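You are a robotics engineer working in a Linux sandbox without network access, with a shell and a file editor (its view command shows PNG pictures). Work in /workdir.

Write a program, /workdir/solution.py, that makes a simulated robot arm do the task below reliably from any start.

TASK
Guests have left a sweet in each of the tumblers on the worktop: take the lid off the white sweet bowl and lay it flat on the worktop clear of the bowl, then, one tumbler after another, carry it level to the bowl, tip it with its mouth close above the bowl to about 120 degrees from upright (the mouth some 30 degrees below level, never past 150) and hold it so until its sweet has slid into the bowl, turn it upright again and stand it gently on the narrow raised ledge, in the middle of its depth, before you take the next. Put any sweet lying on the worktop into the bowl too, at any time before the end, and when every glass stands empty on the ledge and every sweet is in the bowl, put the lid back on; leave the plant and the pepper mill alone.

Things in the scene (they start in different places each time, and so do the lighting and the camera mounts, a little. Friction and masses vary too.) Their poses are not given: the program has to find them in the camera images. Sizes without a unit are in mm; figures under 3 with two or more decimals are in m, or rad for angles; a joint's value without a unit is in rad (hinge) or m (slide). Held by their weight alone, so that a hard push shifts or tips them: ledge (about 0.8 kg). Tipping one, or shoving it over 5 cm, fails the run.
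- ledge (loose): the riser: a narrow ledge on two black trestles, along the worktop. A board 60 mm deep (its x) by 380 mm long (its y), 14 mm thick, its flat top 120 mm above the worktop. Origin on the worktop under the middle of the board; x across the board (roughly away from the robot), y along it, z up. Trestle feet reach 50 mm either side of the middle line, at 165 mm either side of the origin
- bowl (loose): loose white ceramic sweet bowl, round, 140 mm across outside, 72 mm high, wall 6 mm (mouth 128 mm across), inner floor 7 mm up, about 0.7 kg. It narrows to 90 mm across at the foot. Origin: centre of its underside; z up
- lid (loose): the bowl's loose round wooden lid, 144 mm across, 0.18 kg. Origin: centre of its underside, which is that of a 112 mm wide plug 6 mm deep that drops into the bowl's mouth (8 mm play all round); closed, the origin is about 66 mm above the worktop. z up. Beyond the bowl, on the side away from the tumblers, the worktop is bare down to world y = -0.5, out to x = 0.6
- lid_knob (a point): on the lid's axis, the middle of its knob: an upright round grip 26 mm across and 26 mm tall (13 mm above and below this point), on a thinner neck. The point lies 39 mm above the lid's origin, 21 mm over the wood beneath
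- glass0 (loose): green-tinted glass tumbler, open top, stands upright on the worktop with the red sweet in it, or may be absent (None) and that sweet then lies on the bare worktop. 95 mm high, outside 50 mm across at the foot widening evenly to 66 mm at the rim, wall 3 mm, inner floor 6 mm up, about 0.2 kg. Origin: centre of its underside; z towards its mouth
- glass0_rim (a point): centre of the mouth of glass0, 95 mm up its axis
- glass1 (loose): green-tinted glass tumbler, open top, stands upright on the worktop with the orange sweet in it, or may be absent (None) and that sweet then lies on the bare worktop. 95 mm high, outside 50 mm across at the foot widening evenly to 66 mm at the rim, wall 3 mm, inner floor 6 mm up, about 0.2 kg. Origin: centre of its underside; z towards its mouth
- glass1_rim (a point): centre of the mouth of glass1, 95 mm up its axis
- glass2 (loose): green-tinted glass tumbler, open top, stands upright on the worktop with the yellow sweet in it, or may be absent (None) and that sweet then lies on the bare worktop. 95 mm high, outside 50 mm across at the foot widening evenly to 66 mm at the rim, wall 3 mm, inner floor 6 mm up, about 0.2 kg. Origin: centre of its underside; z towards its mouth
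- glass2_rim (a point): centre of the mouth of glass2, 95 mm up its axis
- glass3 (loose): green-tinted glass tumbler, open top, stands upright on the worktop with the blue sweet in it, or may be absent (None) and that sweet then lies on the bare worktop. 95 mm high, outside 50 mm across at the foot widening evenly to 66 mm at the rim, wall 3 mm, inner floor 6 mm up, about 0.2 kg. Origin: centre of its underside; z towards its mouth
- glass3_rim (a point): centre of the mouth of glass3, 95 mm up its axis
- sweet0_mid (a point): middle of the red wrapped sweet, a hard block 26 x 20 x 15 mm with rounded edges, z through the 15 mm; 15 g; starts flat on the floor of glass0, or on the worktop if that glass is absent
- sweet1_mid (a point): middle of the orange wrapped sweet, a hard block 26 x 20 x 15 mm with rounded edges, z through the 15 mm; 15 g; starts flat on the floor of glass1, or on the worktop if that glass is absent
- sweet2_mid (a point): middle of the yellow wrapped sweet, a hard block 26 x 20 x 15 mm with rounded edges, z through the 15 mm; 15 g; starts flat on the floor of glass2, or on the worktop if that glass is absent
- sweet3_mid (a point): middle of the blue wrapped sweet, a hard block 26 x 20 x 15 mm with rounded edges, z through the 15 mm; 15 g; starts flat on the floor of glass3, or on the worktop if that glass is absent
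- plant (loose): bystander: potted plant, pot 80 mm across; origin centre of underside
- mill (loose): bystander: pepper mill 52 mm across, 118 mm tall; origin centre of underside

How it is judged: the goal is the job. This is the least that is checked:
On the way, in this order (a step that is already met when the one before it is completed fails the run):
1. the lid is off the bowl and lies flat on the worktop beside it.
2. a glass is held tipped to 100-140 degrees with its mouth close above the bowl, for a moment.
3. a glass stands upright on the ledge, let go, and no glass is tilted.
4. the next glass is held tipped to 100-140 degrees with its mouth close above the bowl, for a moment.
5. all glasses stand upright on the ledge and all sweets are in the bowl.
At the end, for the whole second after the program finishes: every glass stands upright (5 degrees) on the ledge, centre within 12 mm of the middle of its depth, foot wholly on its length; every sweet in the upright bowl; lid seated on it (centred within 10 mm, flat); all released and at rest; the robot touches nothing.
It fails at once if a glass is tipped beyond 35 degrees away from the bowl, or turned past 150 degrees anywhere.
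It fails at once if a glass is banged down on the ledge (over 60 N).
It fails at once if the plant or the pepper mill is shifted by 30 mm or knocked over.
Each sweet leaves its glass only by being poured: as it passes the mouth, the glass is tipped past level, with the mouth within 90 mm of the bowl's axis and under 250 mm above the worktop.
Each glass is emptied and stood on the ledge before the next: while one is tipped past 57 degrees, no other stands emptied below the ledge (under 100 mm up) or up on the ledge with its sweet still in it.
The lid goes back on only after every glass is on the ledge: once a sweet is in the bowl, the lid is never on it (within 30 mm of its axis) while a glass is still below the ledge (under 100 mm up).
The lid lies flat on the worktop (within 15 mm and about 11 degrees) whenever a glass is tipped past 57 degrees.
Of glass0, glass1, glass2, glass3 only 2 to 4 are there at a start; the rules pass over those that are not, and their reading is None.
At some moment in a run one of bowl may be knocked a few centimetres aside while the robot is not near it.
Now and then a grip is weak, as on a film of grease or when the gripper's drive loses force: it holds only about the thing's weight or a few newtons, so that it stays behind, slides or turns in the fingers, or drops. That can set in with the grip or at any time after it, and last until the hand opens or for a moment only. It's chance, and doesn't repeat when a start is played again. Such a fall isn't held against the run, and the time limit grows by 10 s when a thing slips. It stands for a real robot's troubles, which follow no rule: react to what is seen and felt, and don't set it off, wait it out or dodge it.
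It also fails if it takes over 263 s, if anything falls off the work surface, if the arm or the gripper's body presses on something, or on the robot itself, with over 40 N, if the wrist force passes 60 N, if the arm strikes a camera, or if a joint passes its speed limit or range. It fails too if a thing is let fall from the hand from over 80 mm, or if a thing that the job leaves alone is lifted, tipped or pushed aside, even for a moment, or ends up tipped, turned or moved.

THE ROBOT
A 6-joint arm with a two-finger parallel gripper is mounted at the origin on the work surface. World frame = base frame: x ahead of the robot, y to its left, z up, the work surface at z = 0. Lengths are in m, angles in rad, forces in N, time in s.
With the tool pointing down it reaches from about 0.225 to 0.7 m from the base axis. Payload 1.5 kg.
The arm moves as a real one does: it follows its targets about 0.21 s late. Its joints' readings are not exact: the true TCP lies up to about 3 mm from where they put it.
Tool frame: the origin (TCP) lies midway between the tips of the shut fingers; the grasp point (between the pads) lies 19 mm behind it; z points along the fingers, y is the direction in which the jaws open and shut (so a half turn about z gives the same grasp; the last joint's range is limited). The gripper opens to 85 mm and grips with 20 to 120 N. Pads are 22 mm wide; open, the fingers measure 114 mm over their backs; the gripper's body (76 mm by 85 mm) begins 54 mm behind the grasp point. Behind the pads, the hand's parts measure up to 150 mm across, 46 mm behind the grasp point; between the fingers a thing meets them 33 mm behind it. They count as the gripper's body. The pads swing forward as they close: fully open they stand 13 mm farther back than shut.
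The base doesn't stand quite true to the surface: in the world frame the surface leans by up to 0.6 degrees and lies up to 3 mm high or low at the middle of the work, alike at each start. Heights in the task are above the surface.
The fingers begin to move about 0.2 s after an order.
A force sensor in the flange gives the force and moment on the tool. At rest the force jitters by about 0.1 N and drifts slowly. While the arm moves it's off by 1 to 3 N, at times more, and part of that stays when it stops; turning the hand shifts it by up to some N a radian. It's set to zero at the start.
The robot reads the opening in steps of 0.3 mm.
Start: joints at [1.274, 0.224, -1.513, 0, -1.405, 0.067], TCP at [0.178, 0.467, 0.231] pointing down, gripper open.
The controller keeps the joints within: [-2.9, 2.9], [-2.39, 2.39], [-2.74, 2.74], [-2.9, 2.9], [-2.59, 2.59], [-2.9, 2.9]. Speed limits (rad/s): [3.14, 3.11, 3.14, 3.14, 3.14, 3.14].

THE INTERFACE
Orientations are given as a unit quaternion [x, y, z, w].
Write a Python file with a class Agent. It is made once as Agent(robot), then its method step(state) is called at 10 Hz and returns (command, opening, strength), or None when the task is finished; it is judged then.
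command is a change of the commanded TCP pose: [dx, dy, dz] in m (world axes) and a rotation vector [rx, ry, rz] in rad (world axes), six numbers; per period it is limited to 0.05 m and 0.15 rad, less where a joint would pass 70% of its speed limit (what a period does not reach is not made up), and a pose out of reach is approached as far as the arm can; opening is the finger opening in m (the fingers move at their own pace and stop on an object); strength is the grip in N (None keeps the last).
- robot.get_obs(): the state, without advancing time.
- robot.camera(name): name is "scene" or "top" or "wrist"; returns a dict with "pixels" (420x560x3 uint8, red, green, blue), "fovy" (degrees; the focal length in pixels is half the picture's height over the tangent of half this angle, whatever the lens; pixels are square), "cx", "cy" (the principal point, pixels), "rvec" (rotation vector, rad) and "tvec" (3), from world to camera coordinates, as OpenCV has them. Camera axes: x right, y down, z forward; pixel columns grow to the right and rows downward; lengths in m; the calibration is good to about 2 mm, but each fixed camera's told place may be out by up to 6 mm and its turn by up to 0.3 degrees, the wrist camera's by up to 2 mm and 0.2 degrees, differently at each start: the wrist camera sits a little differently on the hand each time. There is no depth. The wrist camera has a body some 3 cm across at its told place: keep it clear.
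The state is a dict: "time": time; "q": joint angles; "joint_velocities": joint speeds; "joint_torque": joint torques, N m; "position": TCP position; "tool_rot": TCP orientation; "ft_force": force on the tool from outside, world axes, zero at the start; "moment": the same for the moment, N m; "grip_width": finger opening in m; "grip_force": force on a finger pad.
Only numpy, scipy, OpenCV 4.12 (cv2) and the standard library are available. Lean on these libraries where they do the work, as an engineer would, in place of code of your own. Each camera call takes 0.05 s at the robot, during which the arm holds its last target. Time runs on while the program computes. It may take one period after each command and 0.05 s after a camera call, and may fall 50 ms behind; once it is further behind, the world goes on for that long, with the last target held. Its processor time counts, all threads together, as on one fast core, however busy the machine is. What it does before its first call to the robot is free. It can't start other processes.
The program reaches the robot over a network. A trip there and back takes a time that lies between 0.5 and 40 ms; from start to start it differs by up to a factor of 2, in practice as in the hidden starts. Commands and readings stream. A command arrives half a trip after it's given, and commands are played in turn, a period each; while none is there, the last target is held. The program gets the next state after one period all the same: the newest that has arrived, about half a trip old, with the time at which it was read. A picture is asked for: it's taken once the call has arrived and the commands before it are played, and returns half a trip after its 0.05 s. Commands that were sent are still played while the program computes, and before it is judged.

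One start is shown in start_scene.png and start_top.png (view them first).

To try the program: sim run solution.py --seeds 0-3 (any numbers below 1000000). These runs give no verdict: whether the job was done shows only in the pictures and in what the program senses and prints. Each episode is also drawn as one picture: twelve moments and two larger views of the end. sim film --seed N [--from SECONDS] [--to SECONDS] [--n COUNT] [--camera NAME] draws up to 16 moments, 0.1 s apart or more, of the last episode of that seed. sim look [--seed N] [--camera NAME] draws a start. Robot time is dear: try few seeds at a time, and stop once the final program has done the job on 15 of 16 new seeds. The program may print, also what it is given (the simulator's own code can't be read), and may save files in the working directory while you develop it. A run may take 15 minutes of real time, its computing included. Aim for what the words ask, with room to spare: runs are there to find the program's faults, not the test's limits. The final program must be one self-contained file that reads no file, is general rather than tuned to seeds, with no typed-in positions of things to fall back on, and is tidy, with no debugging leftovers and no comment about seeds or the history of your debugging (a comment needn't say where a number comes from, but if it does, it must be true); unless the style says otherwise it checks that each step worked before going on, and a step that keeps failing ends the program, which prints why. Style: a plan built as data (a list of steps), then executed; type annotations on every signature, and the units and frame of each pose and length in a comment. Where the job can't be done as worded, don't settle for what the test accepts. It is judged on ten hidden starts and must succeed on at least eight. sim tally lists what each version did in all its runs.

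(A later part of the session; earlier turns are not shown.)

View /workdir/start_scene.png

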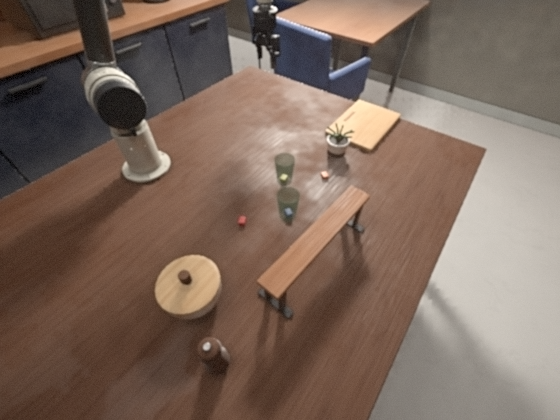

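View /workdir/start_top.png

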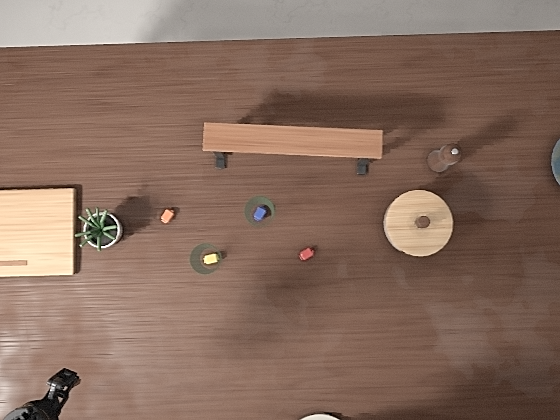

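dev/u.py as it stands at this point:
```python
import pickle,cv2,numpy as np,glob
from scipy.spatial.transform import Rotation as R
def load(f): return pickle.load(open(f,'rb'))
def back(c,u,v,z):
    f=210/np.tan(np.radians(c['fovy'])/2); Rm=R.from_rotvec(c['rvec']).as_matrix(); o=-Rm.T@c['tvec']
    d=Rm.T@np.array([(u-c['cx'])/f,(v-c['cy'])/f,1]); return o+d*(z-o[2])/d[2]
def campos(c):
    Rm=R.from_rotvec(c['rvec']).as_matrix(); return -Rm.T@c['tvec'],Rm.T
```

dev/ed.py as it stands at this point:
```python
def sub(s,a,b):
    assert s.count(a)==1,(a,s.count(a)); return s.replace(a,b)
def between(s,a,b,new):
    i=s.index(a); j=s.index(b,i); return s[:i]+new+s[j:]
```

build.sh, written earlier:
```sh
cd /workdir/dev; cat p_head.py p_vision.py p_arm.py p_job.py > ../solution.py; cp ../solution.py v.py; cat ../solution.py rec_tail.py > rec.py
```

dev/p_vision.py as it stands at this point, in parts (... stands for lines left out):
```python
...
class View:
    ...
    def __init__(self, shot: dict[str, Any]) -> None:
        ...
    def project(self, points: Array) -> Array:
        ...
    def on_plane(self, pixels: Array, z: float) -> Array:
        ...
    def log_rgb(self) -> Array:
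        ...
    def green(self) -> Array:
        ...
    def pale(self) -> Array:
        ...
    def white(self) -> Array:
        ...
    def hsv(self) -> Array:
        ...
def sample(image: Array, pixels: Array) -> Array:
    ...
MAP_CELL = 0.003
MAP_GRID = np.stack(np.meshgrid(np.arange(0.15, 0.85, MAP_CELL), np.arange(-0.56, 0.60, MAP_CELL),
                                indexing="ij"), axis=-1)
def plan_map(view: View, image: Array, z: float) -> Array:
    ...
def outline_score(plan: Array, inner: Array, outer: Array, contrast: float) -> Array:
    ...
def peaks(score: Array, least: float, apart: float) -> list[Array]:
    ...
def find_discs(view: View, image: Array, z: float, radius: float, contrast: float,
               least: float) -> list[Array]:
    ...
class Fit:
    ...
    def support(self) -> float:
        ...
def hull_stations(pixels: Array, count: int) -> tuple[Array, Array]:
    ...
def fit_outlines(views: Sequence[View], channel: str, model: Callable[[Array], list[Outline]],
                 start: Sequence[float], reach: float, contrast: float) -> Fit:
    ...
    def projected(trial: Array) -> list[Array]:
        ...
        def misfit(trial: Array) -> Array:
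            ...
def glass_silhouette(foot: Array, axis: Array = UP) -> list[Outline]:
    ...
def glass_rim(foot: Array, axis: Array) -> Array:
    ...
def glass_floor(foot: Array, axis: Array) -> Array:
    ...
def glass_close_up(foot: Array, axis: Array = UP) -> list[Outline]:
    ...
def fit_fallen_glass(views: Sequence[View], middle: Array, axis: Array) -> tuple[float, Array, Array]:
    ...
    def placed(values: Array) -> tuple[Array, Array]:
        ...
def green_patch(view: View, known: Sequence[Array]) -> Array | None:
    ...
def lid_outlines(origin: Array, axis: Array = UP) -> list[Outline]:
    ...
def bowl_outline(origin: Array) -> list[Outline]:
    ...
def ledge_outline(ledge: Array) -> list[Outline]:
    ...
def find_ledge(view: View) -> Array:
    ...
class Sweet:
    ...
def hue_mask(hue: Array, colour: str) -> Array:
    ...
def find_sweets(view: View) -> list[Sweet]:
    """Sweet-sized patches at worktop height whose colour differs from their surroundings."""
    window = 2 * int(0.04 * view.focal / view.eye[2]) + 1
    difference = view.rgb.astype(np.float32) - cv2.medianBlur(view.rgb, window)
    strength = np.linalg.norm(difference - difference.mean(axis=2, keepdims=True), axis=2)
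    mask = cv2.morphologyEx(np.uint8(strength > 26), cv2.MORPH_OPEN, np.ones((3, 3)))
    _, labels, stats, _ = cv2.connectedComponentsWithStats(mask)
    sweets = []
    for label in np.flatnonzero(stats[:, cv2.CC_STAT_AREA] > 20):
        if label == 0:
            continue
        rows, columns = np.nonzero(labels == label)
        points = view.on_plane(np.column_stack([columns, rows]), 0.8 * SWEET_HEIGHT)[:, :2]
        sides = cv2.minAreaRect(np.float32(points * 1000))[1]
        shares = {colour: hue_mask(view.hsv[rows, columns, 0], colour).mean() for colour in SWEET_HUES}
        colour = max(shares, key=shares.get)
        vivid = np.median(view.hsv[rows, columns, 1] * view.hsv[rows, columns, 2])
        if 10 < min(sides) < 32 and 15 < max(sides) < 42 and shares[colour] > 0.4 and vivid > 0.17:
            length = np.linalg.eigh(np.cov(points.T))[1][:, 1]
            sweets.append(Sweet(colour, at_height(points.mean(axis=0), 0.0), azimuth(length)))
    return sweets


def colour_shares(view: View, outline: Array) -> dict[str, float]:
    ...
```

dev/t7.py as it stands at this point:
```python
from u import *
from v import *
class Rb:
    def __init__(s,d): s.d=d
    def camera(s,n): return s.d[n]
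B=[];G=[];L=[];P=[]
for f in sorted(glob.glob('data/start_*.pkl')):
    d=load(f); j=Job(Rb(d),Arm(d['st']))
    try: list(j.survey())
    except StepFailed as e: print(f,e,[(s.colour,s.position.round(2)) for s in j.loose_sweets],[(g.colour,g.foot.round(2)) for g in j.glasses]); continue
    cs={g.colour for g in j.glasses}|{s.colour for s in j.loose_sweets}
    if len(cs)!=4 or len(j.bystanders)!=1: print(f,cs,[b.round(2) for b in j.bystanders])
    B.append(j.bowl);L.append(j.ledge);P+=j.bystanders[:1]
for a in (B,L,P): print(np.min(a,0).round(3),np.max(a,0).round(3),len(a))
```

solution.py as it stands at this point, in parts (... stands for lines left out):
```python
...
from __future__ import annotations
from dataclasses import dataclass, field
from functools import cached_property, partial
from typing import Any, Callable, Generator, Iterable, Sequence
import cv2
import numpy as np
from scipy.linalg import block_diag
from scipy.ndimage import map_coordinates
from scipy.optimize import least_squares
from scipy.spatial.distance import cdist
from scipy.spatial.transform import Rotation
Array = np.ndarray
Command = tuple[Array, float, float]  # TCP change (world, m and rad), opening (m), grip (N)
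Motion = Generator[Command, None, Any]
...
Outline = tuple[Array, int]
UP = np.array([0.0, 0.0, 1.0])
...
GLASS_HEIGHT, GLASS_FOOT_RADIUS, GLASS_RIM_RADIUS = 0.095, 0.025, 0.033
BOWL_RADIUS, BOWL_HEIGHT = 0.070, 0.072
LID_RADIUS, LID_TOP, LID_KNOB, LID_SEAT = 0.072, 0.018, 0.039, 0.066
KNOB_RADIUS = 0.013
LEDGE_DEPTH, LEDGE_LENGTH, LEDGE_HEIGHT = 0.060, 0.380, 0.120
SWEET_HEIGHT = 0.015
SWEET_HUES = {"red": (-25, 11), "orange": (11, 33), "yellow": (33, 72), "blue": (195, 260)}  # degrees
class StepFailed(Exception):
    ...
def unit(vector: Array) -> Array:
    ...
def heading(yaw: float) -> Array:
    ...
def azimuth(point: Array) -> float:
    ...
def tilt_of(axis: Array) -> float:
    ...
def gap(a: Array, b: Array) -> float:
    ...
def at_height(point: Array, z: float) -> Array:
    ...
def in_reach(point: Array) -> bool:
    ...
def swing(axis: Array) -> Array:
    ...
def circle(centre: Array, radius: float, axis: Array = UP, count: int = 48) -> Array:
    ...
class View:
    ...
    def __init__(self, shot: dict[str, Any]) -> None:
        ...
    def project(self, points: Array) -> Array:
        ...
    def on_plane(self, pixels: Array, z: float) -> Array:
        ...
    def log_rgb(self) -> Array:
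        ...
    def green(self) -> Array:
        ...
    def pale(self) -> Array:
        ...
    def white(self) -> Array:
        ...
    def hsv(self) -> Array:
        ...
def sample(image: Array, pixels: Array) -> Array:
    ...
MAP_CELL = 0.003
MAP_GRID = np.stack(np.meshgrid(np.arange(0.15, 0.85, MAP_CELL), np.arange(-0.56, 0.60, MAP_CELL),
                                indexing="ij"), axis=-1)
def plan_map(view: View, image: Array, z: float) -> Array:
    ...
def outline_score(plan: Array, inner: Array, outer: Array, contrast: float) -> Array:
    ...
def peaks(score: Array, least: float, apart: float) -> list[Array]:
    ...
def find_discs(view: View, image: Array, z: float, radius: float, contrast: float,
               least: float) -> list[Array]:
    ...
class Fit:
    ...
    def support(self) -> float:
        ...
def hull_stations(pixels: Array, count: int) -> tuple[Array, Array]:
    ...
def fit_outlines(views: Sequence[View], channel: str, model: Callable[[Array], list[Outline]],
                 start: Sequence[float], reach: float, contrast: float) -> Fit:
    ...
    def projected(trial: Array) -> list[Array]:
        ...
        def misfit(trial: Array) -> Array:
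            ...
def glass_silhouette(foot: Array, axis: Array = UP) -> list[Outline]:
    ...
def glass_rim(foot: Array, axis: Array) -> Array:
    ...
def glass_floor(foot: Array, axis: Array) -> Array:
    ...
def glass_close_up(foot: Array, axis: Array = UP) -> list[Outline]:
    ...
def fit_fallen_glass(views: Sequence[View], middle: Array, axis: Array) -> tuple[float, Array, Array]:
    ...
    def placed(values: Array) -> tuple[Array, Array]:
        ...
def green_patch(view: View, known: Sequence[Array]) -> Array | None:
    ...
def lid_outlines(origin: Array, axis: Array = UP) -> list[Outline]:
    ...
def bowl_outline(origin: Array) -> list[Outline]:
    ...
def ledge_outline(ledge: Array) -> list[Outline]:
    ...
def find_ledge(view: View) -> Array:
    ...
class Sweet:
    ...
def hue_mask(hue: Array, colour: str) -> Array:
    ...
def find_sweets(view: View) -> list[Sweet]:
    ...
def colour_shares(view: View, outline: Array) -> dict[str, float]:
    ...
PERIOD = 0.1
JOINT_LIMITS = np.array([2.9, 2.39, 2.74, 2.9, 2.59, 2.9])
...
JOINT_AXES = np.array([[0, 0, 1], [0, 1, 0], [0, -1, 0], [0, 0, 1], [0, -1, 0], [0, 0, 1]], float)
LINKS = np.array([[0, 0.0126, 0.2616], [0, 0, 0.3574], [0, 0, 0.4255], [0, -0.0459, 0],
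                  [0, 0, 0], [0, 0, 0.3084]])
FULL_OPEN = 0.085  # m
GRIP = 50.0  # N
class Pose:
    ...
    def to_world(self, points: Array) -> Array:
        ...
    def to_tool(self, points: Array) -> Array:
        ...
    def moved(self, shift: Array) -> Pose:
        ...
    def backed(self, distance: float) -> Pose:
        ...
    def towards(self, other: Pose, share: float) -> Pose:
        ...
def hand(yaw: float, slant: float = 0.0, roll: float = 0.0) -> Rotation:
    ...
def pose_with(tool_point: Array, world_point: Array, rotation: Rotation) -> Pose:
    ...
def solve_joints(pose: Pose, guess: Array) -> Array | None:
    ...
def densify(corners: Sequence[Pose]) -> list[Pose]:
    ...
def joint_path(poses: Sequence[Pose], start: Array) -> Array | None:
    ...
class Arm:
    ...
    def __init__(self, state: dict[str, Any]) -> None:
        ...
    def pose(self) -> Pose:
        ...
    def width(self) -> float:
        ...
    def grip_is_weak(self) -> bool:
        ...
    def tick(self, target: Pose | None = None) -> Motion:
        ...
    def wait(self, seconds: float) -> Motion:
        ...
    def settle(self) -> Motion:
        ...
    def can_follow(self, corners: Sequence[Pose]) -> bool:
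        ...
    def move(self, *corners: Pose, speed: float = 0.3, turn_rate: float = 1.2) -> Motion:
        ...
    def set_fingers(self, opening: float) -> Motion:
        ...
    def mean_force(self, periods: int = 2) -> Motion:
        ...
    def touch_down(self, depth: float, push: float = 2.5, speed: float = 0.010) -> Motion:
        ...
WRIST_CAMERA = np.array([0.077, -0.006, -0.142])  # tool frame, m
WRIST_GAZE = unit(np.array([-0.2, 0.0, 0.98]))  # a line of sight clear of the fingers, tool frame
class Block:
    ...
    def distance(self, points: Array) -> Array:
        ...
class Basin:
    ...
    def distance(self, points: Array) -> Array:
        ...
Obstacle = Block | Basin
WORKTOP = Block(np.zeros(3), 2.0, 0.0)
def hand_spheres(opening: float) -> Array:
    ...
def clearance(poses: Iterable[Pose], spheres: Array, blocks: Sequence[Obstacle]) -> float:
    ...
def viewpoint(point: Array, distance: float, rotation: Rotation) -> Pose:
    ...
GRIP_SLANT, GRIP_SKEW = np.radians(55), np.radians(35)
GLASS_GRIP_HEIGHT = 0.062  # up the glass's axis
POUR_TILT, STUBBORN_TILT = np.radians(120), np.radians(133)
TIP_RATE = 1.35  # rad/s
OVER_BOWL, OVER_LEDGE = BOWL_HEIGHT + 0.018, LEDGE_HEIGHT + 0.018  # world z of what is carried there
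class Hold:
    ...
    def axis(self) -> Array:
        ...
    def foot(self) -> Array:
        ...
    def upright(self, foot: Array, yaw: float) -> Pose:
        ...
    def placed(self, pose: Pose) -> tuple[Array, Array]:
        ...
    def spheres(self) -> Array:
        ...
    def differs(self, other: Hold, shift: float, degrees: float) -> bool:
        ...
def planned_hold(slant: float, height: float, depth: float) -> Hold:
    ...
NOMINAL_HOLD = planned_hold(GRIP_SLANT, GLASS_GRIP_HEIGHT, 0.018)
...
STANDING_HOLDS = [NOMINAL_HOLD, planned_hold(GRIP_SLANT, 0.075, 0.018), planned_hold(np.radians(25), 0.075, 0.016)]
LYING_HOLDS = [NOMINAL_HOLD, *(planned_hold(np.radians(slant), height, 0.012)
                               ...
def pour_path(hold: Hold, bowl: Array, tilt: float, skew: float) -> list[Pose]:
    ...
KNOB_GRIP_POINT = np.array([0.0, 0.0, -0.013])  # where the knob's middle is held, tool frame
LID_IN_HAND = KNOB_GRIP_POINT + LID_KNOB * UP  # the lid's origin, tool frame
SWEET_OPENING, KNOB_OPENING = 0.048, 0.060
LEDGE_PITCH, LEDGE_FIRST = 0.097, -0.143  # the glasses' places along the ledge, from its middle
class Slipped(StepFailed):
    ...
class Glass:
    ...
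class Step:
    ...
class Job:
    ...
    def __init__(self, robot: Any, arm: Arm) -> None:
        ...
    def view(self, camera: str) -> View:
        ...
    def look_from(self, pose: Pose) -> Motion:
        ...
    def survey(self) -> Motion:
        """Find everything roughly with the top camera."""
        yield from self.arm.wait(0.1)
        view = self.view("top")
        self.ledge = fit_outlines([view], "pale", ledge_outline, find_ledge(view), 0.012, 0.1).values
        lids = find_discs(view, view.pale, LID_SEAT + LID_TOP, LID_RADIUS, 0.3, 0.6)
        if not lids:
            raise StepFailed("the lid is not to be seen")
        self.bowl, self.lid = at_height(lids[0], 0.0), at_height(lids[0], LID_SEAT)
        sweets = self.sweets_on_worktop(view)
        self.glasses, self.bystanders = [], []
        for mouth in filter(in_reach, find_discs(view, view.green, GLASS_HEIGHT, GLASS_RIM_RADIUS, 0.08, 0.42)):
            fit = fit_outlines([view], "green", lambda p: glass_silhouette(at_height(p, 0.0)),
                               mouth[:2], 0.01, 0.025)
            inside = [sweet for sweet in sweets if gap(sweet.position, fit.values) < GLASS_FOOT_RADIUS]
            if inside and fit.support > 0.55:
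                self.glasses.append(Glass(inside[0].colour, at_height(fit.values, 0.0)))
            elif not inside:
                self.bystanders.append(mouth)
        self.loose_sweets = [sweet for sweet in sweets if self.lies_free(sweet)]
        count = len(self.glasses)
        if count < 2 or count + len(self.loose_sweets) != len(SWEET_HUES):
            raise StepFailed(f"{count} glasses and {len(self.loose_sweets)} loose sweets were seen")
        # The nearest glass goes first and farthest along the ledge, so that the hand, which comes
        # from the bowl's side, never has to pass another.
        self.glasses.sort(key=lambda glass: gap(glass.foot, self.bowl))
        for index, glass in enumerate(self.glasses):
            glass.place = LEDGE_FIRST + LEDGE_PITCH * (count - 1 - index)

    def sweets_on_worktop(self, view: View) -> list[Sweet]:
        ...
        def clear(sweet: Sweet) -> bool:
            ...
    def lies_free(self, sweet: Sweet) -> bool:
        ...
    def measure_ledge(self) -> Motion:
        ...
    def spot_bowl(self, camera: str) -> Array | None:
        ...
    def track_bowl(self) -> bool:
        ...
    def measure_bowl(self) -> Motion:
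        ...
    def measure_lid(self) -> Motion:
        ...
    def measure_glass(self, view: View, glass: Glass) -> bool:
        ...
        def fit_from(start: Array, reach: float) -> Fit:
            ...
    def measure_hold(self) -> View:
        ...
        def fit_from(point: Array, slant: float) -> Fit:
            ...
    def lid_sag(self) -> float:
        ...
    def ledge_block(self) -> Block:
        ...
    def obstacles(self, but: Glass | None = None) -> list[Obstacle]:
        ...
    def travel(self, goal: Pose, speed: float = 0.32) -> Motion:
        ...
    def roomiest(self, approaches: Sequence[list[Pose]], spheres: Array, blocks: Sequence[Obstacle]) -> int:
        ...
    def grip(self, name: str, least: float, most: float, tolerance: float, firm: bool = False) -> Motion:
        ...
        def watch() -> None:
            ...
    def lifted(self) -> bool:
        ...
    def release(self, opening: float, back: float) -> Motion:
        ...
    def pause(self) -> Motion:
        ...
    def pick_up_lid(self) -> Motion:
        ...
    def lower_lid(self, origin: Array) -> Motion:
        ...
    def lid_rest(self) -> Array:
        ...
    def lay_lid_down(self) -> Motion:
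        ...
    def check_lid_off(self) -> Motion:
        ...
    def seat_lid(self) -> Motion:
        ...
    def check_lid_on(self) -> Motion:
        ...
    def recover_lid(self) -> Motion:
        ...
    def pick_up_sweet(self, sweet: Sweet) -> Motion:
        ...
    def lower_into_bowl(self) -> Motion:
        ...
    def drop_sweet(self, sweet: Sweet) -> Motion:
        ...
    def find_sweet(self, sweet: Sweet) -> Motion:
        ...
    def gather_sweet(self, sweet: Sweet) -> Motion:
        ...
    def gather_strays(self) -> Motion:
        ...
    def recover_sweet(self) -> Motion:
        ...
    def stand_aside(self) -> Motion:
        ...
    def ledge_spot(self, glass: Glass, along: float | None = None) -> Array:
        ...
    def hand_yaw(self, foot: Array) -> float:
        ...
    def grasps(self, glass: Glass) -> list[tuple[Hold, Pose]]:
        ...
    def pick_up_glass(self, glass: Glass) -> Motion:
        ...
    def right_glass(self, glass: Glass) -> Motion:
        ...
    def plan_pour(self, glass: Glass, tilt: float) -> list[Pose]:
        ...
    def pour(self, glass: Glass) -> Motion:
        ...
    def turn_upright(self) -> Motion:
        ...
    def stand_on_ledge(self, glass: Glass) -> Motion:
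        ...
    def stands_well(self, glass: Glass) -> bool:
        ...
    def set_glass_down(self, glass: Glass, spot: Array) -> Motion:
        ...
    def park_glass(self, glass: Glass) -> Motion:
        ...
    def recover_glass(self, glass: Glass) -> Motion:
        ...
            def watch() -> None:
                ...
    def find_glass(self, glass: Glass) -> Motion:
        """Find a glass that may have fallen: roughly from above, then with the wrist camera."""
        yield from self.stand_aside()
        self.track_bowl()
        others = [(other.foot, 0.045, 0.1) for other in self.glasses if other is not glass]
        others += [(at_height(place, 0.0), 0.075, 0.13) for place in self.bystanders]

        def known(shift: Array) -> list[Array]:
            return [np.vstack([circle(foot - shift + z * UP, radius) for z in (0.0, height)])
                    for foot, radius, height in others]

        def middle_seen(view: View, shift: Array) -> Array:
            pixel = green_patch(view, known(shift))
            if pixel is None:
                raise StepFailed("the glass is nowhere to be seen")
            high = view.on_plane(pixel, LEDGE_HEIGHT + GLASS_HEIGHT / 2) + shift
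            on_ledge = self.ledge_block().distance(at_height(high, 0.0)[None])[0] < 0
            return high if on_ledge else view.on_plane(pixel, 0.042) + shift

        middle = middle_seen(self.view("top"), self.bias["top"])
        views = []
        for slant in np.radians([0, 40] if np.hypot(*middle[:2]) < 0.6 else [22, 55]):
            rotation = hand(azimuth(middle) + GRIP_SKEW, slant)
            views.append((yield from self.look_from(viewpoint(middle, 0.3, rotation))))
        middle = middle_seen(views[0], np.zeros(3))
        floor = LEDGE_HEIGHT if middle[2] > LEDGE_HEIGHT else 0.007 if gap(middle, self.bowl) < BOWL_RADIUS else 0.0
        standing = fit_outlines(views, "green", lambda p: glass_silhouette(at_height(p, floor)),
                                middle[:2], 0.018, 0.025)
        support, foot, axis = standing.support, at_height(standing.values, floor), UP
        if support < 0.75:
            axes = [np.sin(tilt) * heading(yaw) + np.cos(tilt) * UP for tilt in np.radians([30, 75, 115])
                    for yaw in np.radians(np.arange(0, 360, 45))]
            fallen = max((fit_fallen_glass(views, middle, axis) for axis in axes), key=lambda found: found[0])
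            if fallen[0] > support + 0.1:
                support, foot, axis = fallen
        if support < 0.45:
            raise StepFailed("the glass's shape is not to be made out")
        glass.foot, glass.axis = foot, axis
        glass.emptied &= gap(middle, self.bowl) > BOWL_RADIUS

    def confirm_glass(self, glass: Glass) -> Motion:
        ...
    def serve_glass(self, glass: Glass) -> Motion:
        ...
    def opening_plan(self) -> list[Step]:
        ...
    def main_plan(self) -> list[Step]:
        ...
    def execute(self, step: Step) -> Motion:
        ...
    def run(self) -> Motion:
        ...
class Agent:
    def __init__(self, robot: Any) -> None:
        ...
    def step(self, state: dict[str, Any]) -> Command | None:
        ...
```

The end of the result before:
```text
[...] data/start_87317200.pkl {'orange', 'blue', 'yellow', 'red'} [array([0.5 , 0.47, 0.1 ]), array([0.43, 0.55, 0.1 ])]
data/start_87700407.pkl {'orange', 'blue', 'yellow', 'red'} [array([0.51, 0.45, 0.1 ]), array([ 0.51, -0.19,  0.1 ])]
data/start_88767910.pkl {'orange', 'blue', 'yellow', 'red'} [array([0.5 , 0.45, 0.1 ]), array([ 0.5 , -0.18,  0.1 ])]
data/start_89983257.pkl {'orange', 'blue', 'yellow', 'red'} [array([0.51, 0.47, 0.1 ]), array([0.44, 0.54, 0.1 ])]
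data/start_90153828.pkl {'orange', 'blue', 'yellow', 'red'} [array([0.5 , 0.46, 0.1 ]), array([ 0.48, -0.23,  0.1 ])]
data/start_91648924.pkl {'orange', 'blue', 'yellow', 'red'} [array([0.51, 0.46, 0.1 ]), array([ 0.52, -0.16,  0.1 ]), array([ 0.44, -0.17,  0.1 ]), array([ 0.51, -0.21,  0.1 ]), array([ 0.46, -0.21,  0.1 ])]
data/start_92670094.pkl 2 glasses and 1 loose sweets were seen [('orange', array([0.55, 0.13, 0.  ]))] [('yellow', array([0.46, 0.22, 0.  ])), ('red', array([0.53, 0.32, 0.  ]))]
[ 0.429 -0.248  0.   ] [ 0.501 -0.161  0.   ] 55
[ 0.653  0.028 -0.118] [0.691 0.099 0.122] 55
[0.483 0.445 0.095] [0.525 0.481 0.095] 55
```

```bash
cd /workdir/dev; cat > t8.py <<'E'
from u import *
from v import *
d=load('data/start_92670094.pkl'); v=View(d['top'])
df=v.rgb.astype(np.float32)-cv2.medianBlur(v.rgb,35); st=np.linalg.norm(df-df.mean(2,keepdims=True),axis=2)
cv2.imwrite('a.png',cv2.resize(np.vstack([v.rgb[100:320,40:500,::-1],np.dstack([np.uint8(np.clip(st*4,0,255))]*3)[100:320,40:500]]),None,fx=2,fy=2))
print(find_sweets(v))
print([(m.round(2)) for m in find_discs(v,v.green,.095,.033,.08,.42)])
pl=[];ot=[];sw=[]
for f in sorted(glob.glob('data/start_*.pkl')):
    v=View(load(f)['top']); g=cv2.GaussianBlur(v.green,(0,0),5); sws=find_sweets(v)
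    for m in filter(in_reach,find_discs(v,v.green,.095,.033,.08,.42)):
        val=float(sample(g,v.project(m)[None])[0])
        (pl if gap(m,np.array([.5,.465]))<.04 else sw if .38<m[0]<.6 and -.03<m[1]<.38 else ot).append(val)
    df=v.rgb.astype(np.float32)-cv2.medianBlur(v.rgb,35); st=cv2.erode(np.linalg.norm(df-df.mean(2,keepdims=True),axis=2),np.ones((5,5)))
    r=[(round(float(cv2.dilate(st,np.ones((7,7)))[tuple(v.project(at_height(s.position,.012)).astype(int)[::-1])])),s.colour) for s in sws if .38<s.position[0]<.6 and -.03<s.position[1]<.38]
    if min(r)[0]<34: print(f,r)
print(np.sort(pl).round(2),np.sort(ot).round(2),min(sw),max(sw))
E
python3 t8.py
```

View /workdir/dev/a.png

```text
[Sweet(colour='orange', position=array([0.54561384, 0.12952047, 0.        ]), yaw=-2.471167739309658), Sweet(colour='red', position=array([0.52995178, 0.32437204, 0.        ]), yaw=2.7682722339697383), Sweet(colour='yellow', position=array([0.45777838, 0.22798655, 0.        ]), yaw=2.9664632771881414)]
[array([0.51, 0.46, 0.1 ]), array([0.46, 0.22, 0.1 ]), array([ 0.62, -0.54,  0.1 ]), array([0.53, 0.31, 0.1 ])]
data/start_03.pkl [(54, 'red'), (45, 'orange'), (60, 'blue'), (33, 'yellow')]
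data/start_07.pkl [(85, 'blue'), (61, 'red'), (33, 'orange'), (36, 'yellow')]
data/start_83661517.pkl [(32, 'yellow'), (78, 'blue'), (45, 'orange'), (54, 'red')]
data/start_84864760.pkl [(78, 'blue'), (29, 'yellow'), (28, 'orange'), (53, 'red')]
data/start_90153828.pkl [(80, 'blue'), (61, 'red'), (30, 'yellow'), (47, 'orange')]
data/start_90443553.pkl [(46, 'yellow'), (74, 'blue'), (53, 'red'), (33, 'orange')]
[0.1  0.1  0.11 0.11 0.11 0.12 0.12 0.12 0.12 0.12 0.14 0.14 0.14 0.14
 0.15 0.16 0.17 0.18 0.19 0.19 0.2  0.2  0.2  0.2  0.2  0.2  0.2  0.21
 0.21 0.21 0.21 0.21 0.21 0.21 0.21 0.21 0.21 0.21 0.22 0.22 0.22 0.22
 0.22 0.22 0.22 0.22 0.22 0.22 0.22 0.23 0.23 0.23 0.23 0.23 0.23 0.24] [-0.05 -0.03 -0.03 -0.02 -0.02 -0.02 -0.01 -0.01 -0.01 -0.01 -0.01 -0.01
 -0.01 -0.01 -0.01 -0.01 -0.   -0.   -0.   -0.   -0.   -0.   -0.   -0.
 -0.   -0.    0.    0.    0.01  0.01  0.01  0.03  0.04  0.04] -0.2357206791639328 0.07448979467153549
```

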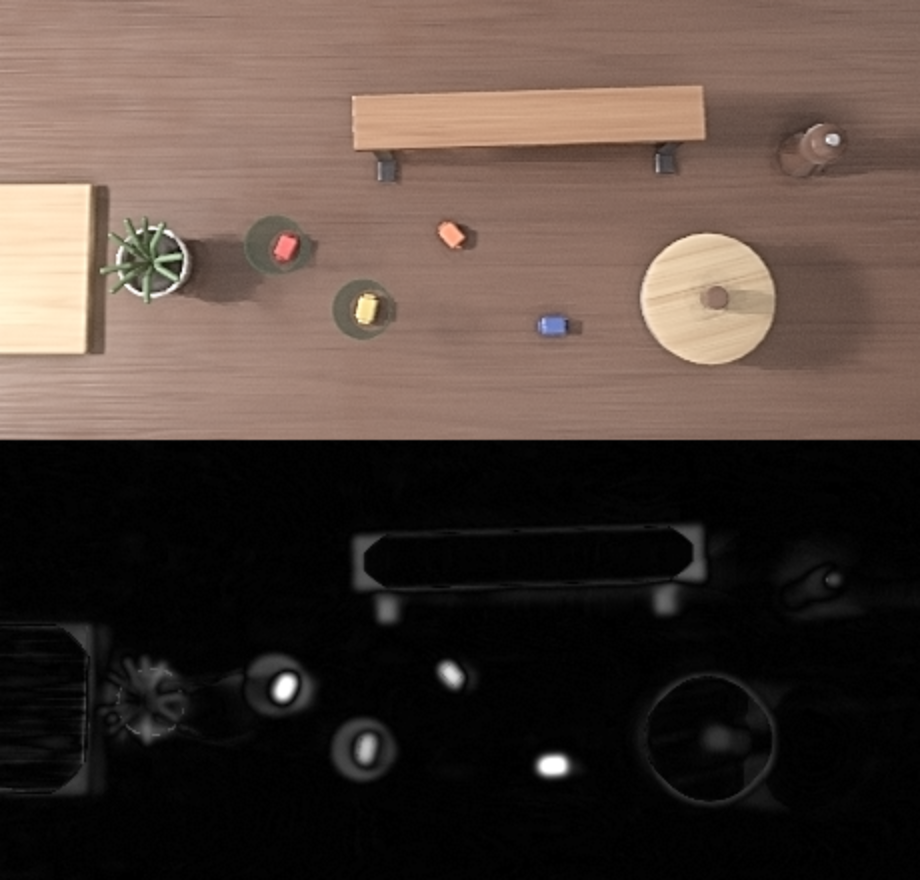

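```bash
cd /workdir/dev; python3 - <<'E'
from ed import *
s=open('p_vision.py').read()
s=sub(s,'''    mask = cv2.morphologyEx(np.uint8(strength > 26), cv2.MORPH_OPEN, np.ones((3, 3)))
''','''    nearby_peak = cv2.dilate(cv2.blur(strength, (3, 3)), np.ones((window // 2,) * 2))
    mask = cv2.morphologyEx(np.uint8(strength > np.maximum(23, 0.55 * nearby_peak)), cv2.MORPH_OPEN, np.ones((3, 3)))
''')
s=sub(s,'''    for label in np.flatnonzero(stats[:, cv2.CC_STAT_AREA] > 20):
        if label == 0:
            continue
''','''    for label in 1 + np.flatnonzero(stats[1:, cv2.CC_STAT_AREA] > 20):
''')
s=sub(s,"10 < min(sides) < 32 and 15 < max(sides) < 42","9 < min(sides) < 33 and 14 < max(sides) < 44")
open('p_vision.py','w').write(s)
s=open('p_job.py').read()
s=between(s,"        self.glasses, self.bystanders = [], []","        self.loose_sweets = [sweet for",'''        unseen = sorted(set(SWEET_HUES) - {sweet.colour for sweet in sweets})
        self.glasses = []
        for mouth in filter(in_reach, find_discs(view, view.green, GLASS_HEIGHT, GLASS_RIM_RADIUS, 0.08, 0.42)):
            fit = fit_outlines([view], "green", lambda p: glass_silhouette(at_height(p, 0.0)),
                               mouth[:2], 0.01, 0.025)
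            inside = [sweet.colour for sweet in sweets if gap(sweet.position, fit.values) < GLASS_FOOT_RADIUS]
            if (inside and fit.support > 0.5) or (unseen and fit.support > 0.75):
                self.glasses.append(Glass((inside or unseen).pop(), at_height(fit.values, 0.0)))
        foliage = plan_map(view, cv2.GaussianBlur(view.green, (0, 0), 5.0), GLASS_HEIGHT)
        self.bystanders = [at_height(place, 0.0) for place in peaks(foliage, 0.07, 0.08)
                           if all(gap(place, known) > 0.05 for known in (*(glass.foot for glass in self.glasses),
                                                                         *(sweet.position for sweet in sweets)))]
''')
s=sub(s,"(at_height(place, 0.0), 0.075, 0.13) for place","(place, 0.075, 0.13) for place")
open('p_job.py','w').write(s)
E
. ./build.sh; sed -i 's/len(j.bystanders)!=1/len([b for b in j.bystanders if b[1]>-.5])!=1/' t7.py; python3 t7.py
cat > t9.py <<'E'
from u import *
from v import *
np.set_printoptions(precision=3,suppress=True,linewidth=170)
for f in sys.argv[1:] if (sys:=__import__('sys')) else 0:
    log,pics=load(f); print(f)
    for n,st,d in pics:
        if n=='look_from<pick_up_sweet':
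            v=View(d['wrist']); aim=v.on_plane(v.principal+[0,-35],0)
            print('  sweet',[(s.colour,s.position[:2],round(s.yaw,2)) for s in find_sweets(v) if gap(s.position,aim)<.06])
        if n=='look_from<measure_bowl':
            v=View(d['wrist']); r=find_discs(v,v.white,.072,.07,.4,.5); F=fit_outlines([v],'white',bowl_outline,at_height(r[0],0),.008,.2)
            print('  bowl',len(r),F,np.array(list(colour_shares(v,circle(at_height(F.values,.072),.06)).values())))
E
python3 t9.py rec/09*.pkl rec/0846*.pkl
```

```text
[ 0.429 -0.248  0.   ] [ 0.501 -0.155  0.   ] 56
[ 0.653  0.028 -0.118] [0.691 0.099 0.122] 56
[0.492 0.451 0.   ] [0.522 0.49  0.   ] 56
rec/090129_528.pkl
  bowl 1 Fit(values=array([ 0.471, -0.217,  0.002]), supports=array([1.])) [0. 0. 0. 0.]
  sweet [('red', array([0.535, 0.331]), 1.44)]
  bowl 1 Fit(values=array([ 0.471, -0.217,  0.002]), supports=array([1.])) [0.041 0.    0.    0.   ]
  sweet [('orange', array([0.45 , 0.245]), 2.04)]
  bowl 1 Fit(values=array([ 0.471, -0.217,  0.002]), supports=array([1.])) [0.041 0.039 0.    0.   ]
  bowl 1 Fit(values=array([ 0.471, -0.217,  0.002]), supports=array([1.])) [0.045 0.035 0.038 0.019]
rec/090140_489.pkl
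  bowl 1 Fit(values=array([ 0.469, -0.186,  0.004]), supports=array([1.])) [0. 0. 0. 0.]
  sweet [('blue', array([0.527, 0.342]), -2.57)]
  bowl 1 Fit(values=array([ 0.469, -0.186,  0.004]), supports=array([1.])) [0.   0.   0.   0.04]
  sweet [('orange', array([0.435, 0.022]), -3.01)]
  bowl 1 Fit(values=array([ 0.509, -0.213,  0.004]), supports=array([1.])) [0.    0.023 0.    0.039]
  bowl 1 Fit(values=array([ 0.509, -0.213,  0.004]), supports=array([1.])) [0.028 0.025 0.029 0.038]
rec/084623_489.pkl
  bowl 1 Fit(values=array([ 0.469, -0.186,  0.004]), supports=array([1.])) [0. 0. 0. 0.]
  sweet [('blue', array([0.527, 0.342]), -2.57)]
  bowl 1 Fit(values=array([ 0.469, -0.186,  0.004]), supports=array([1.])) [0.   0.   0.   0.04]
  sweet [('orange', array([0.435, 0.021]), -3.0)]
  bowl 1 Fit(values=array([ 0.509, -0.213,  0.004]), supports=array([1.])) [0.    0.039 0.    0.039]
  bowl 1 Fit(values=array([ 0.509, -0.213,  0.004]), supports=array([1.])) [0.043 0.039 0.024 0.039]
rec/084631_951.pkl
  bowl 1 Fit(values=array([ 0.45 , -0.211,  0.004]), supports=array([1.])) [0. 0. 0. 0.]
  bowl 1 Fit(values=array([ 0.421, -0.248,  0.005]), supports=array([1.])) [0.025 0.043 0.021 0.016]
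```

```bash
cd /workdir; wc solution.py; awk 'length>120{print FILENAME":"FNR": "length}' solution.py; sed -n '/^# -* job/,$p' solution.py | head -330
```

```bash
cd /workdir; time sim run dev/rec.py --seeds 200-203 | grep -v "done: \(surv\|meas\|see that gl\)"
```

```text
 1476  8285 73369 solution.py
# ------------------------------------------------------------------------------------------- job

KNOB_GRIP_POINT = np.array([0.0, 0.0, -0.013])  # where the knob's middle is held, tool frame
LID_IN_HAND = KNOB_GRIP_POINT + LID_KNOB * UP  # the lid's origin, tool frame
SWEET_OPENING, KNOB_OPENING = 0.048, 0.060
LEDGE_PITCH, LEDGE_FIRST = 0.097, -0.143  # the glasses' places along the ledge, from its middle


class Slipped(StepFailed):
    """The thing in the hand has moved in the fingers or left them."""


@dataclass
class Glass:
    colour: str  # of its sweet
    foot: Array  # where it stands or last stood, world, m
    axis: Array = field(default_factory=UP.copy)  # towards its mouth, world
    place: float = 0.0  # its place along the ledge, from the middle, m
    emptied: bool = False


@dataclass
class Step:
    """One entry of the plan. After a failed action, recover runs and the step starts again."""
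    name: str
    actions: list[Callable[[], Motion]]
    recover: Callable[[], Motion]
    tries: int = 5


class Job:
    """What is known of the scene, and the actions that the plan is made of."""

    def __init__(self, robot: Any, arm: Arm) -> None:
        self.robot, self.arm = robot, arm
        self.ledge = np.zeros(3)  # world x, y (m) and the direction across it (rad)
        self.bowl = np.zeros(3)  # origin, world
        self.lid = np.zeros(3)  # origin where it lies or last lay, world
        self.seat_z = LID_SEAT  # world z of the lid's origin on the bowl, as felt by the hand
        self.glasses: list[Glass] = []
        self.loose_sweets: list[Sweet] = []
        self.bystanders: list[Array] = []  # world
        self.bias = {"top": np.zeros(3), "scene": np.zeros(3)}  # to add to these cameras' findings
        self.delivered: set[str] = set()  # colours of the sweets that were let go over the bowl
        self.gripped_at = arm.target  # where the hand last closed on something
        self.opened_to = FULL_OPEN  # and the opening, m, for which it had room there
        self.hold = NOMINAL_HOLD
        self.way_back: list[Pose] = []  # from tipped to upright, while a glass is being poured

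    # ---- looking

    def view(self, camera: str) -> View:
        return View(self.robot.camera(camera))

    def look_from(self, pose: Pose) -> Motion:
        yield from self.travel(pose)
        return self.view("wrist")

    def survey(self) -> Motion:
        """Find everything roughly with the top camera."""
        yield from self.arm.wait(0.1)
        view = self.view("top")
        self.ledge = fit_outlines([view], "pale", ledge_outline, find_ledge(view), 0.012, 0.1).values
        lids = find_discs(view, view.pale, LID_SEAT + LID_TOP, LID_RADIUS, 0.3, 0.6)
        if not lids:
            raise StepFailed("the lid is not to be seen")
        self.bowl, self.lid = at_height(lids[0], 0.0), at_height(lids[0], LID_SEAT)
        sweets = self.sweets_on_worktop(view)
        unseen = sorted(set(SWEET_HUES) - {sweet.colour for sweet in sweets})
        self.glasses = []
        for mouth in filter(in_reach, find_discs(view, view.green, GLASS_HEIGHT, GLASS_RIM_RADIUS, 0.08, 0.42)):
            fit = fit_outlines([view], "green", lambda p: glass_silhouette(at_height(p, 0.0)),
                               mouth[:2], 0.01, 0.025)
            inside = [sweet.colour for sweet in sweets if gap(sweet.position, fit.values) < GLASS_FOOT_RADIUS]
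            if (inside and fit.support > 0.5) or (unseen and fit.support > 0.75):
                self.glasses.append(Glass((inside or unseen).pop(), at_height(fit.values, 0.0)))
        foliage = plan_map(view, cv2.GaussianBlur(view.green, (0, 0), 5.0), GLASS_HEIGHT)
        self.bystanders = [at_height(place, 0.0) for place in peaks(foliage, 0.07, 0.08)
                           if all(gap(place, known) > 0.05 for known in (*(glass.foot for glass in self.glasses),
                                                                         *(sweet.position for sweet in sweets)))]
        self.loose_sweets = [sweet for sweet in sweets if self.lies_free(sweet)]
        count = len(self.glasses)
        if count < 2 or count + len(self.loose_sweets) != len(SWEET_HUES):
            raise StepFailed(f"{count} glasses and {len(self.loose_sweets)} loose sweets were seen")
        # The nearest glass goes first and farthest along the ledge, so that the hand, which comes
        # from the bowl's side, never has to pass another.
        self.glasses.sort(key=lambda glass: gap(glass.foot, self.bowl))
        for index, glass in enumerate(self.glasses):
            glass.place = LEDGE_FIRST + LEDGE_PITCH * (count - 1 - index)

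    def sweets_on_worktop(self, view: View) -> list[Sweet]:
        """The sweets seen by a fixed camera, less the patches that belong to the ledge or lid."""
        def clear(sweet: Sweet) -> bool:
            pixel = view.project(sweet.position + SWEET_HEIGHT * UP)
            return (self.ledge_block().distance(view.on_plane(pixel[None], LEDGE_HEIGHT))[0] > 0.012
                    and gap(view.on_plane(pixel, self.lid[2] + LID_TOP), self.lid) > LID_RADIUS + 0.005)
        return [sweet for sweet in find_sweets(view) if in_reach(sweet.position) and clear(sweet)]

    def lies_free(self, sweet: Sweet) -> bool:
        return (gap(sweet.position, self.bowl) > BOWL_RADIUS - 0.01
                and all(gap(sweet.position, glass.foot) > GLASS_RIM_RADIUS for glass in self.glasses))

    def measure_ledge(self) -> Motion:
        """Look at the ledge with the wrist camera, which is the accurate one."""
        middle = at_height(self.ledge, LEDGE_HEIGHT)
        view = yield from self.look_from(viewpoint(middle, 0.38, hand(self.ledge[2], np.radians(22))))
        fit = fit_outlines([view], "pale", ledge_outline, self.ledge, 0.022, 0.1)
        if fit.support < 0.6:
            raise StepFailed("the wrist camera does not find the ledge's edges")
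        self.bias["top"] = at_height(fit.values - self.ledge, 0.0)
        self.ledge = fit.values
        for point in [self.bowl, self.lid, *self.bystanders, *(glass.foot for glass in self.glasses),
                      *(sweet.position for sweet in self.loose_sweets)]:
            point += self.bias["top"]

    def spot_bowl(self, camera: str) -> Array | None:
        """The open bowl's origin as a fixed camera sees it, without that camera's bias."""
        view = self.view(camera)
        rims = [rim for rim in find_discs(view, view.white, BOWL_HEIGHT, BOWL_RADIUS, 0.4, 0.35)
                if gap(rim, self.bowl) < 0.09]
        if not rims:
            return None
        fit = fit_outlines([view], "white", lambda p: bowl_outline(at_height(p, 0.0)), rims[0][:2], 0.01, 0.2)
        return at_height(fit.values, 0.0) if fit.support > 0.5 else None

    def track_bowl(self) -> bool:
        """Follow the open bowl if it has been knocked aside; True if it has."""
        for camera in ("scene", "top"):
            seen = self.spot_bowl(camera)
            if seen is not None:
                if gap(seen + self.bias[camera], self.bowl) < 0.005:
                    return False
                self.bowl = seen + self.bias[camera]
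                return True
        return False

    def measure_bowl(self) -> Motion:
        """Look down into the open bowl; returns the colours of the sweets in it."""
        self.track_bowl()
        rim = at_height(self.bowl, BOWL_HEIGHT)
        view = yield from self.look_from(viewpoint(rim, 0.27, hand(azimuth(rim))))
        rims = [each for each in find_discs(view, view.white, BOWL_HEIGHT, BOWL_RADIUS, 0.4, 0.5)
                if gap(each, rim) < 0.09]
        if not rims:
            raise StepFailed("the open bowl is not to be seen")
        fit = fit_outlines([view], "white", bowl_outline, at_height(rims[0], 0.0), 0.008, 0.2)
        if fit.support < 0.4:
            raise StepFailed("the wrist camera does not find the bowl's rim")
        self.bowl = at_height(fit.values, 0.0)
        seen = self.spot_bowl("scene")
        if seen is not None and gap(seen, self.bowl) < 0.022:
            self.bias["scene"] = self.bowl - seen
        shares = colour_shares(view, circle(at_height(self.bowl, BOWL_HEIGHT), BOWL_RADIUS - 0.01))
        return {colour for colour, share in shares.items() if share > 0.008}

    def measure_lid(self) -> Motion:
        """Find the lid wherever it lies; returns its axis (world)."""
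        for _ in range(3):
            aim = self.lid + LID_TOP * UP
            view = yield from self.look_from(viewpoint(aim, 0.27, hand(azimuth(aim))))
            fits = [fit_outlines([view], "pale", lambda p: lid_outlines(p[:3], unit(np.append(p[3:], 1.0))),
                                 [*at_height(disc, z), 0.0, 0.0], 0.014, 0.1)
                    for z in (0.0, LID_SEAT / 2, LID_SEAT)
                    for disc in find_discs(view, view.pale, z + LID_TOP, LID_RADIUS, 0.3, 0.4)[:1]]
            best = max(fits, key=lambda fit: fit.support, default=Fit(np.zeros(5), np.zeros(1)))
            if best.support < 0.55:
                yield from self.stand_aside()
                top = self.view("top")
                discs = find_discs(top, top.pale, LID_TOP + LID_SEAT / 2, LID_RADIUS, 0.3, 0.5)
                self.lid = at_height(discs[0] + self.bias["top"], LID_SEAT / 2) if discs else self.lid
                continue
            self.lid, axis = best.values[:3], unit(np.append(best.values[3:], 1.0))
            if gap(self.lid, aim) < 0.02:
                return axis if tilt_of(axis) > np.radians(4) else UP
        raise StepFailed("the lid is not to be seen")

    def measure_glass(self, view: View, glass: Glass) -> bool:
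        """Refine where a glass is; False if the picture does not show it there."""
        if tilt_of(glass.axis) > 0:
            fit = fit_outlines([view], "green", lambda p: glass_silhouette(p, glass.axis), glass.foot, 0.008, 0.025)
            if fit.support > 0.45:
                glass.foot = fit.values
            return fit.support > 0.45

        def fit_from(start: Array, reach: float) -> Fit:
            return fit_outlines([view], "green", lambda p: glass_close_up(at_height(p, glass.foot[2])),
                                start[:2], reach, 0.025)
        best = fit_from(glass.foot, 0.008)
        if best.support < 0.75:
            starts = circle(glass.foot, 0.015, count=6)
            best = max([best, *(fit_from(start, 0.008) for start in starts)], key=lambda fit: fit.support)
        if best.support < 0.6:
            return False
        glass.foot = at_height(best.values, glass.foot[2])
        return True

    def measure_hold(self) -> View:
        """Update how the glass sits in the hand, which must be still."""
        view, pose = self.view("wrist"), self.arm.pose

        def fit_from(point: Array, slant: float) -> Fit:
            return fit_outlines([view], "green", lambda p: glass_close_up(*Hold(p[:3], p[3]).placed(pose)),
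                                [*point, slant], 0.006, 0.025)
        best = fit_from(self.hold.point, self.hold.slant)
        if best.support < 0.7:
            best = max([best, *(fit_from(self.hold.point - slide * self.hold.axis, self.hold.slant + turn)
                                for slide in (0.0, 0.014) for turn in np.arange(-1.0, 0.6, 0.25))],
                       key=lambda fit: fit.support)
        if best.support < 0.5:
            raise Slipped("the glass is not to be seen in the hand")
        self.hold = Hold(best.values[:3], best.values[3])
        return view

    def lid_sag(self) -> float:
        """How far (m) the lid hangs below where it was gripped."""
        view, origin = self.view("wrist"), self.arm.pose.to_world(LID_IN_HAND)
        fit = max((fit_outlines([view], "pale", lambda p: lid_outlines(p)[:1], origin - sag * UP, 0.008, 0.1)
                   for sag in (0.0, 0.022)), key=lambda each: each.support)
        if fit.support < 0.35:
            raise Slipped("the lid is not to be seen in the hand")
        return float(origin[2] - fit.values[2])

    # ---- moving about

    def ledge_block(self) -> Block:
        along = heading(self.ledge[2] + np.pi / 2) * (LEDGE_LENGTH / 2 - 0.01)
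        return Block(at_height(self.ledge, 0.0), LEDGE_DEPTH / 2 + 0.002, LEDGE_HEIGHT, along)

    def obstacles(self, but: Glass | None = None) -> list[Obstacle]:
        blocks = [self.ledge_block(), Basin(self.bowl), Block(self.lid, LID_RADIUS, self.lid[2] + LID_TOP),
                  Block(self.lid, KNOB_RADIUS, self.lid[2] + LID_KNOB + 0.013)]
        blocks += [Block(place, 0.06, 0.14) for place in self.bystanders]
        return blocks + [Block(glass.foot, GLASS_RIM_RADIUS, glass.foot[2] + GLASS_HEIGHT)
                         for glass in self.glasses if glass is not but]

    def travel(self, goal: Pose, speed: float = 0.32) -> Motion:
        """Go up as far as needed, across, and down to the goal."""
        start, spheres, blocks = self.arm.target, hand_spheres(self.arm.opening), self.obstacles()
        for z in np.arange(max(start.position[2], goal.position[2]), 0.40, 0.02):
            across = [Pose(at_height(pose.position, z), pose.rotation) for pose in (start, goal)]
            # Turning by way of fingers-down keeps the last joint within its range.
            middle = (across[0].position + across[1].position) / 2
            for corners in (across, [across[0], Pose(middle, hand(azimuth(middle))), across[1]]):
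                if clearance(densify(corners), spheres, blocks) > 0.025 and self.arm.can_follow([*corners, goal]):
                    yield from self.arm.move(*corners, goal, speed=speed)
                    yield from self.arm.settle()
                    return
        raise StepFailed(f"there is no free way to {np.round(goal.position, 3)}")

    def roomiest(self, approaches: Sequence[list[Pose]], spheres: Array, blocks: Sequence[Obstacle]) -> int:
        """Index of the first reachable approach with ample room, or else of the one with the most."""
        best, most = None, -0.003
        for index, corners in enumerate(approaches):
            room = clearance(densify(corners), spheres, blocks)
            above = at_height(corners[0].position, 0.22)
            if room > most and self.arm.can_follow([Pose(above, hand(azimuth(above))), *corners]):
                best, most = index, room
                if room > 0.015:
                    break
        if best is None:
            raise StepFailed("there is no room for the hand")
        return best

    def grip(self, name: str, least: float, most: float, tolerance: float, firm: bool = False) -> Motion:
        """Close on a thing of this width (m), then watch the grip until the release.

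        The watch objects if the width changes by the tolerance (m) or, if firm, the force fades.
        """
        arm = self.arm
        self.gripped_at, self.opened_to = arm.pose, arm.opening
        yield from arm.set_fingers(0.0)
        width = arm.width
        if not least < width < most:
            raise StepFailed(f"the fingers closed to {width * 1000:.0f} mm on the {name}")
        if arm.grip_is_weak:
            raise Slipped(f"the grip on the {name} is weak")

        def watch() -> None:
            if abs(arm.width - width) > tolerance or (firm and arm.grip_is_weak):
                raise Slipped(f"the {name} slips in the fingers")
        arm.watch = watch

    def lifted(self) -> bool:
        """Whether the hand has left the place where it closed."""
        return bool(np.linalg.norm(self.arm.pose.position - self.gripped_at.position) > 0.004)

    def release(self, opening: float, back: float) -> Motion:
        """Open the hand and draw it back along the fingers."""
        self.arm.watch = None
        yield from self.arm.set_fingers(opening)
        yield from self.arm.move(self.arm.target.backed(back), speed=0.15)

    def pause(self) -> Motion:
        yield from self.arm.wait(0.5)

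    # ---- the lid

    def pick_up_lid(self) -> Motion:
        arm = self.arm
        arm.opening = KNOB_OPENING
        axis = yield from self.measure_lid()
        on_bowl = abs(self.lid[2] - LID_SEAT) < 0.008 and tilt_of(axis) == 0
        if on_bowl and not any(glass.emptied for glass in self.glasses):
            self.bowl, self.seat_z = at_height(self.lid, 0.0), self.lid[2]
        rotation = Rotation.from_matrix(swing(axis)) * hand(azimuth(self.lid))
        grasp = pose_with(LID_IN_HAND, self.lid, rotation)
        yield from arm.move(grasp.backed(0.05), grasp, speed=0.15)
        yield from arm.settle()
        yield from self.grip("lid's knob", 0.021, 0.030, 0.004)
        high = pose_with(LID_IN_HAND, at_height(self.lid, OVER_BOWL + 0.005), hand(azimuth(self.lid)))
        yield from arm.move(grasp.moved(0.015 * UP), high, speed=0.12)
        yield from arm.settle()
        if self.lid_sag() > 0.008:
            raise Slipped("the lid slid down in the fingers")

    def lower_lid(self, origin: Array) -> Motion:
        """Carry the lid over a world point and down until it touches; returns its origin's z."""
        arm = self.arm
        goal = pose_with(LID_IN_HAND, origin, hand(azimuth(origin)))
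        yield from arm.move(Pose(at_height(goal.position, arm.target.position[2]), goal.rotation), speed=0.2)
        yield from arm.settle()
        sag = max(self.lid_sag(), 0.0)
        yield from arm.move(goal.moved((0.012 + sag) * UP), speed=0.12)
        yield from arm.settle()
        if not (yield from arm.touch_down(0.022 + sag)):
            raise StepFailed("the lid touches nothing")
        return arm.pose.to_world(LID_IN_HAND)[2] - self.lid_sag()

    def lid_rest(self) -> Array:
        """A place (world) on the bare worktop beyond the bowl, 90 mm clear of it."""
```

```text
seed 200: ran (134.02 s, 0.76 s of it while the program computed)
  peaks (forces smoothed over 0.04 s; joint_speed as a share of its limit): {'wrist_N': 15.97, 'joint_speed': 0.51}
  printed:
     17.7 s  done: take the lid off
     37.7 s  done: put the loose yellow sweet in the bowl
     61.0 s  done: empty the glass with the red sweet and stand it on the ledge
     84.1 s  done: empty the glass with the orange sweet and stand it on the ledge
    108.7 s  done: empty the glass with the blue sweet and stand it on the ledge
    111.1 s  done: see that every sweet is in the bowl
    116.8 s  failed: put the lid back on: the lid's knob slips in the fingers
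    132.4 s  done: put the lid back on
    REC /workdir/dev/rec/090618_634.pkl miss [[-0.7, 2.0, -0.7], [-1.0, 2.3, -0.1], [-0.2, 1.4, 1.2]] lid [ 0.5 -0.1 -0.1]
seed 201: ran (140.17 s, 1.53 s of it while the program computed)
  peaks (forces smoothed over 0.04 s; joint_speed as a share of its limit): {'wrist_N': 15.83, 'joint_speed': 0.51}
  printed:
     17.8 s  done: take the lid off
     43.8 s  done: empty the glass with the yellow sweet and stand it on the ledge
     66.7 s  done: empty the glass with the orange sweet and stand it on the ledge
     90.1 s  done: empty the glass with the red sweet and stand it on the ledge
    114.6 s  done: empty the glass with the blue sweet and stand it on the ledge
    116.9 s  done: see that every sweet is in the bowl
    122.4 s  failed: put the lid back on: the lid's knob slips in the fingers
    138.6 s  done: put the lid back on
    REC /workdir/dev/rec/090627_399.pkl miss [[-0.7, 1.4, -2.0], [-0.6, 0.5, -1.3], [-0.1, 0.7, -0.3], [0.0, 0.5, 0.1]] lid [ 0.2 -0.4 -0.2]
seed 202: ran (142.18 s, 0.61 s of it while the program computed)
  peaks (forces smoothed over 0.04 s; joint_speed as a share of its limit): {'wrist_N': 15.14, 'joint_speed': 0.52}
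  printed:
     17.8 s  done: take the lid off
     40.4 s  done: put the loose red sweet in the bowl
     64.3 s  done: empty the glass with the orange sweet and stand it on the ledge
     87.3 s  done: empty the glass with the blue sweet and stand it on the ledge
     92.3 s  failed: empty the glass with the yellow sweet and stand it on the ledge: the glass slips in the fingers
    124.3 s  done: empty the glass with the yellow sweet and stand it on the ledge
    126.8 s  done: see that every sweet is in the bowl
    140.5 s  done: put the lid back on
    REC /workdir/dev/rec/090618_577.pkl miss [[-0.4, -0.1, -1.9], [-0.6, 1.2, -0.9], [0.1, 0.7, -0.4]] lid [0.3 0.2 0. ]
seed 203: ran (138.74 s, 0.49 s of it while the program computed)
  peaks (forces smoothed over 0.04 s; joint_speed as a share of its limit): {'wrist_N': 14.91, 'joint_speed': 0.52}
  printed:
      9.3 s  failed: take the lid off: the lid slid down in the fingers
     24.4 s  done: take the lid off
     50.0 s  done: empty the glass with the orange sweet and stand it on the ledge
     72.7 s  done: empty the glass with the blue sweet and stand it on the ledge
     95.7 s  done: empty the glass with the yellow sweet and stand it on the ledge
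    120.1 s  done: empty the glass with the red sweet and stand it on the ledge
    122.5 s  done: see that every sweet is in the bowl
    137.1 s  done: put the lid back on
    REC /workdir/dev/rec/090648_665.pkl miss [[0.2, 1.2, -3.3], [0.0, 1.9, -2.5], [0.1, 1.1, -1.1], [0.1, 0.5, -0.2]] lid [-0.  -0.9 -0.4]
seed 200 drawn, picture: /workdir/pics/film_72_200.png
seed 201 drawn, picture: /workdir/pics/film_72_201.png
seed 202 drawn, picture: /workdir/pics/film_72_202.png
seed 203 drawn, picture: /workdir/pics/film_72_203.png
4 run

real	2m38.572s
user	0m0.026s
sys	0m0.005s
```

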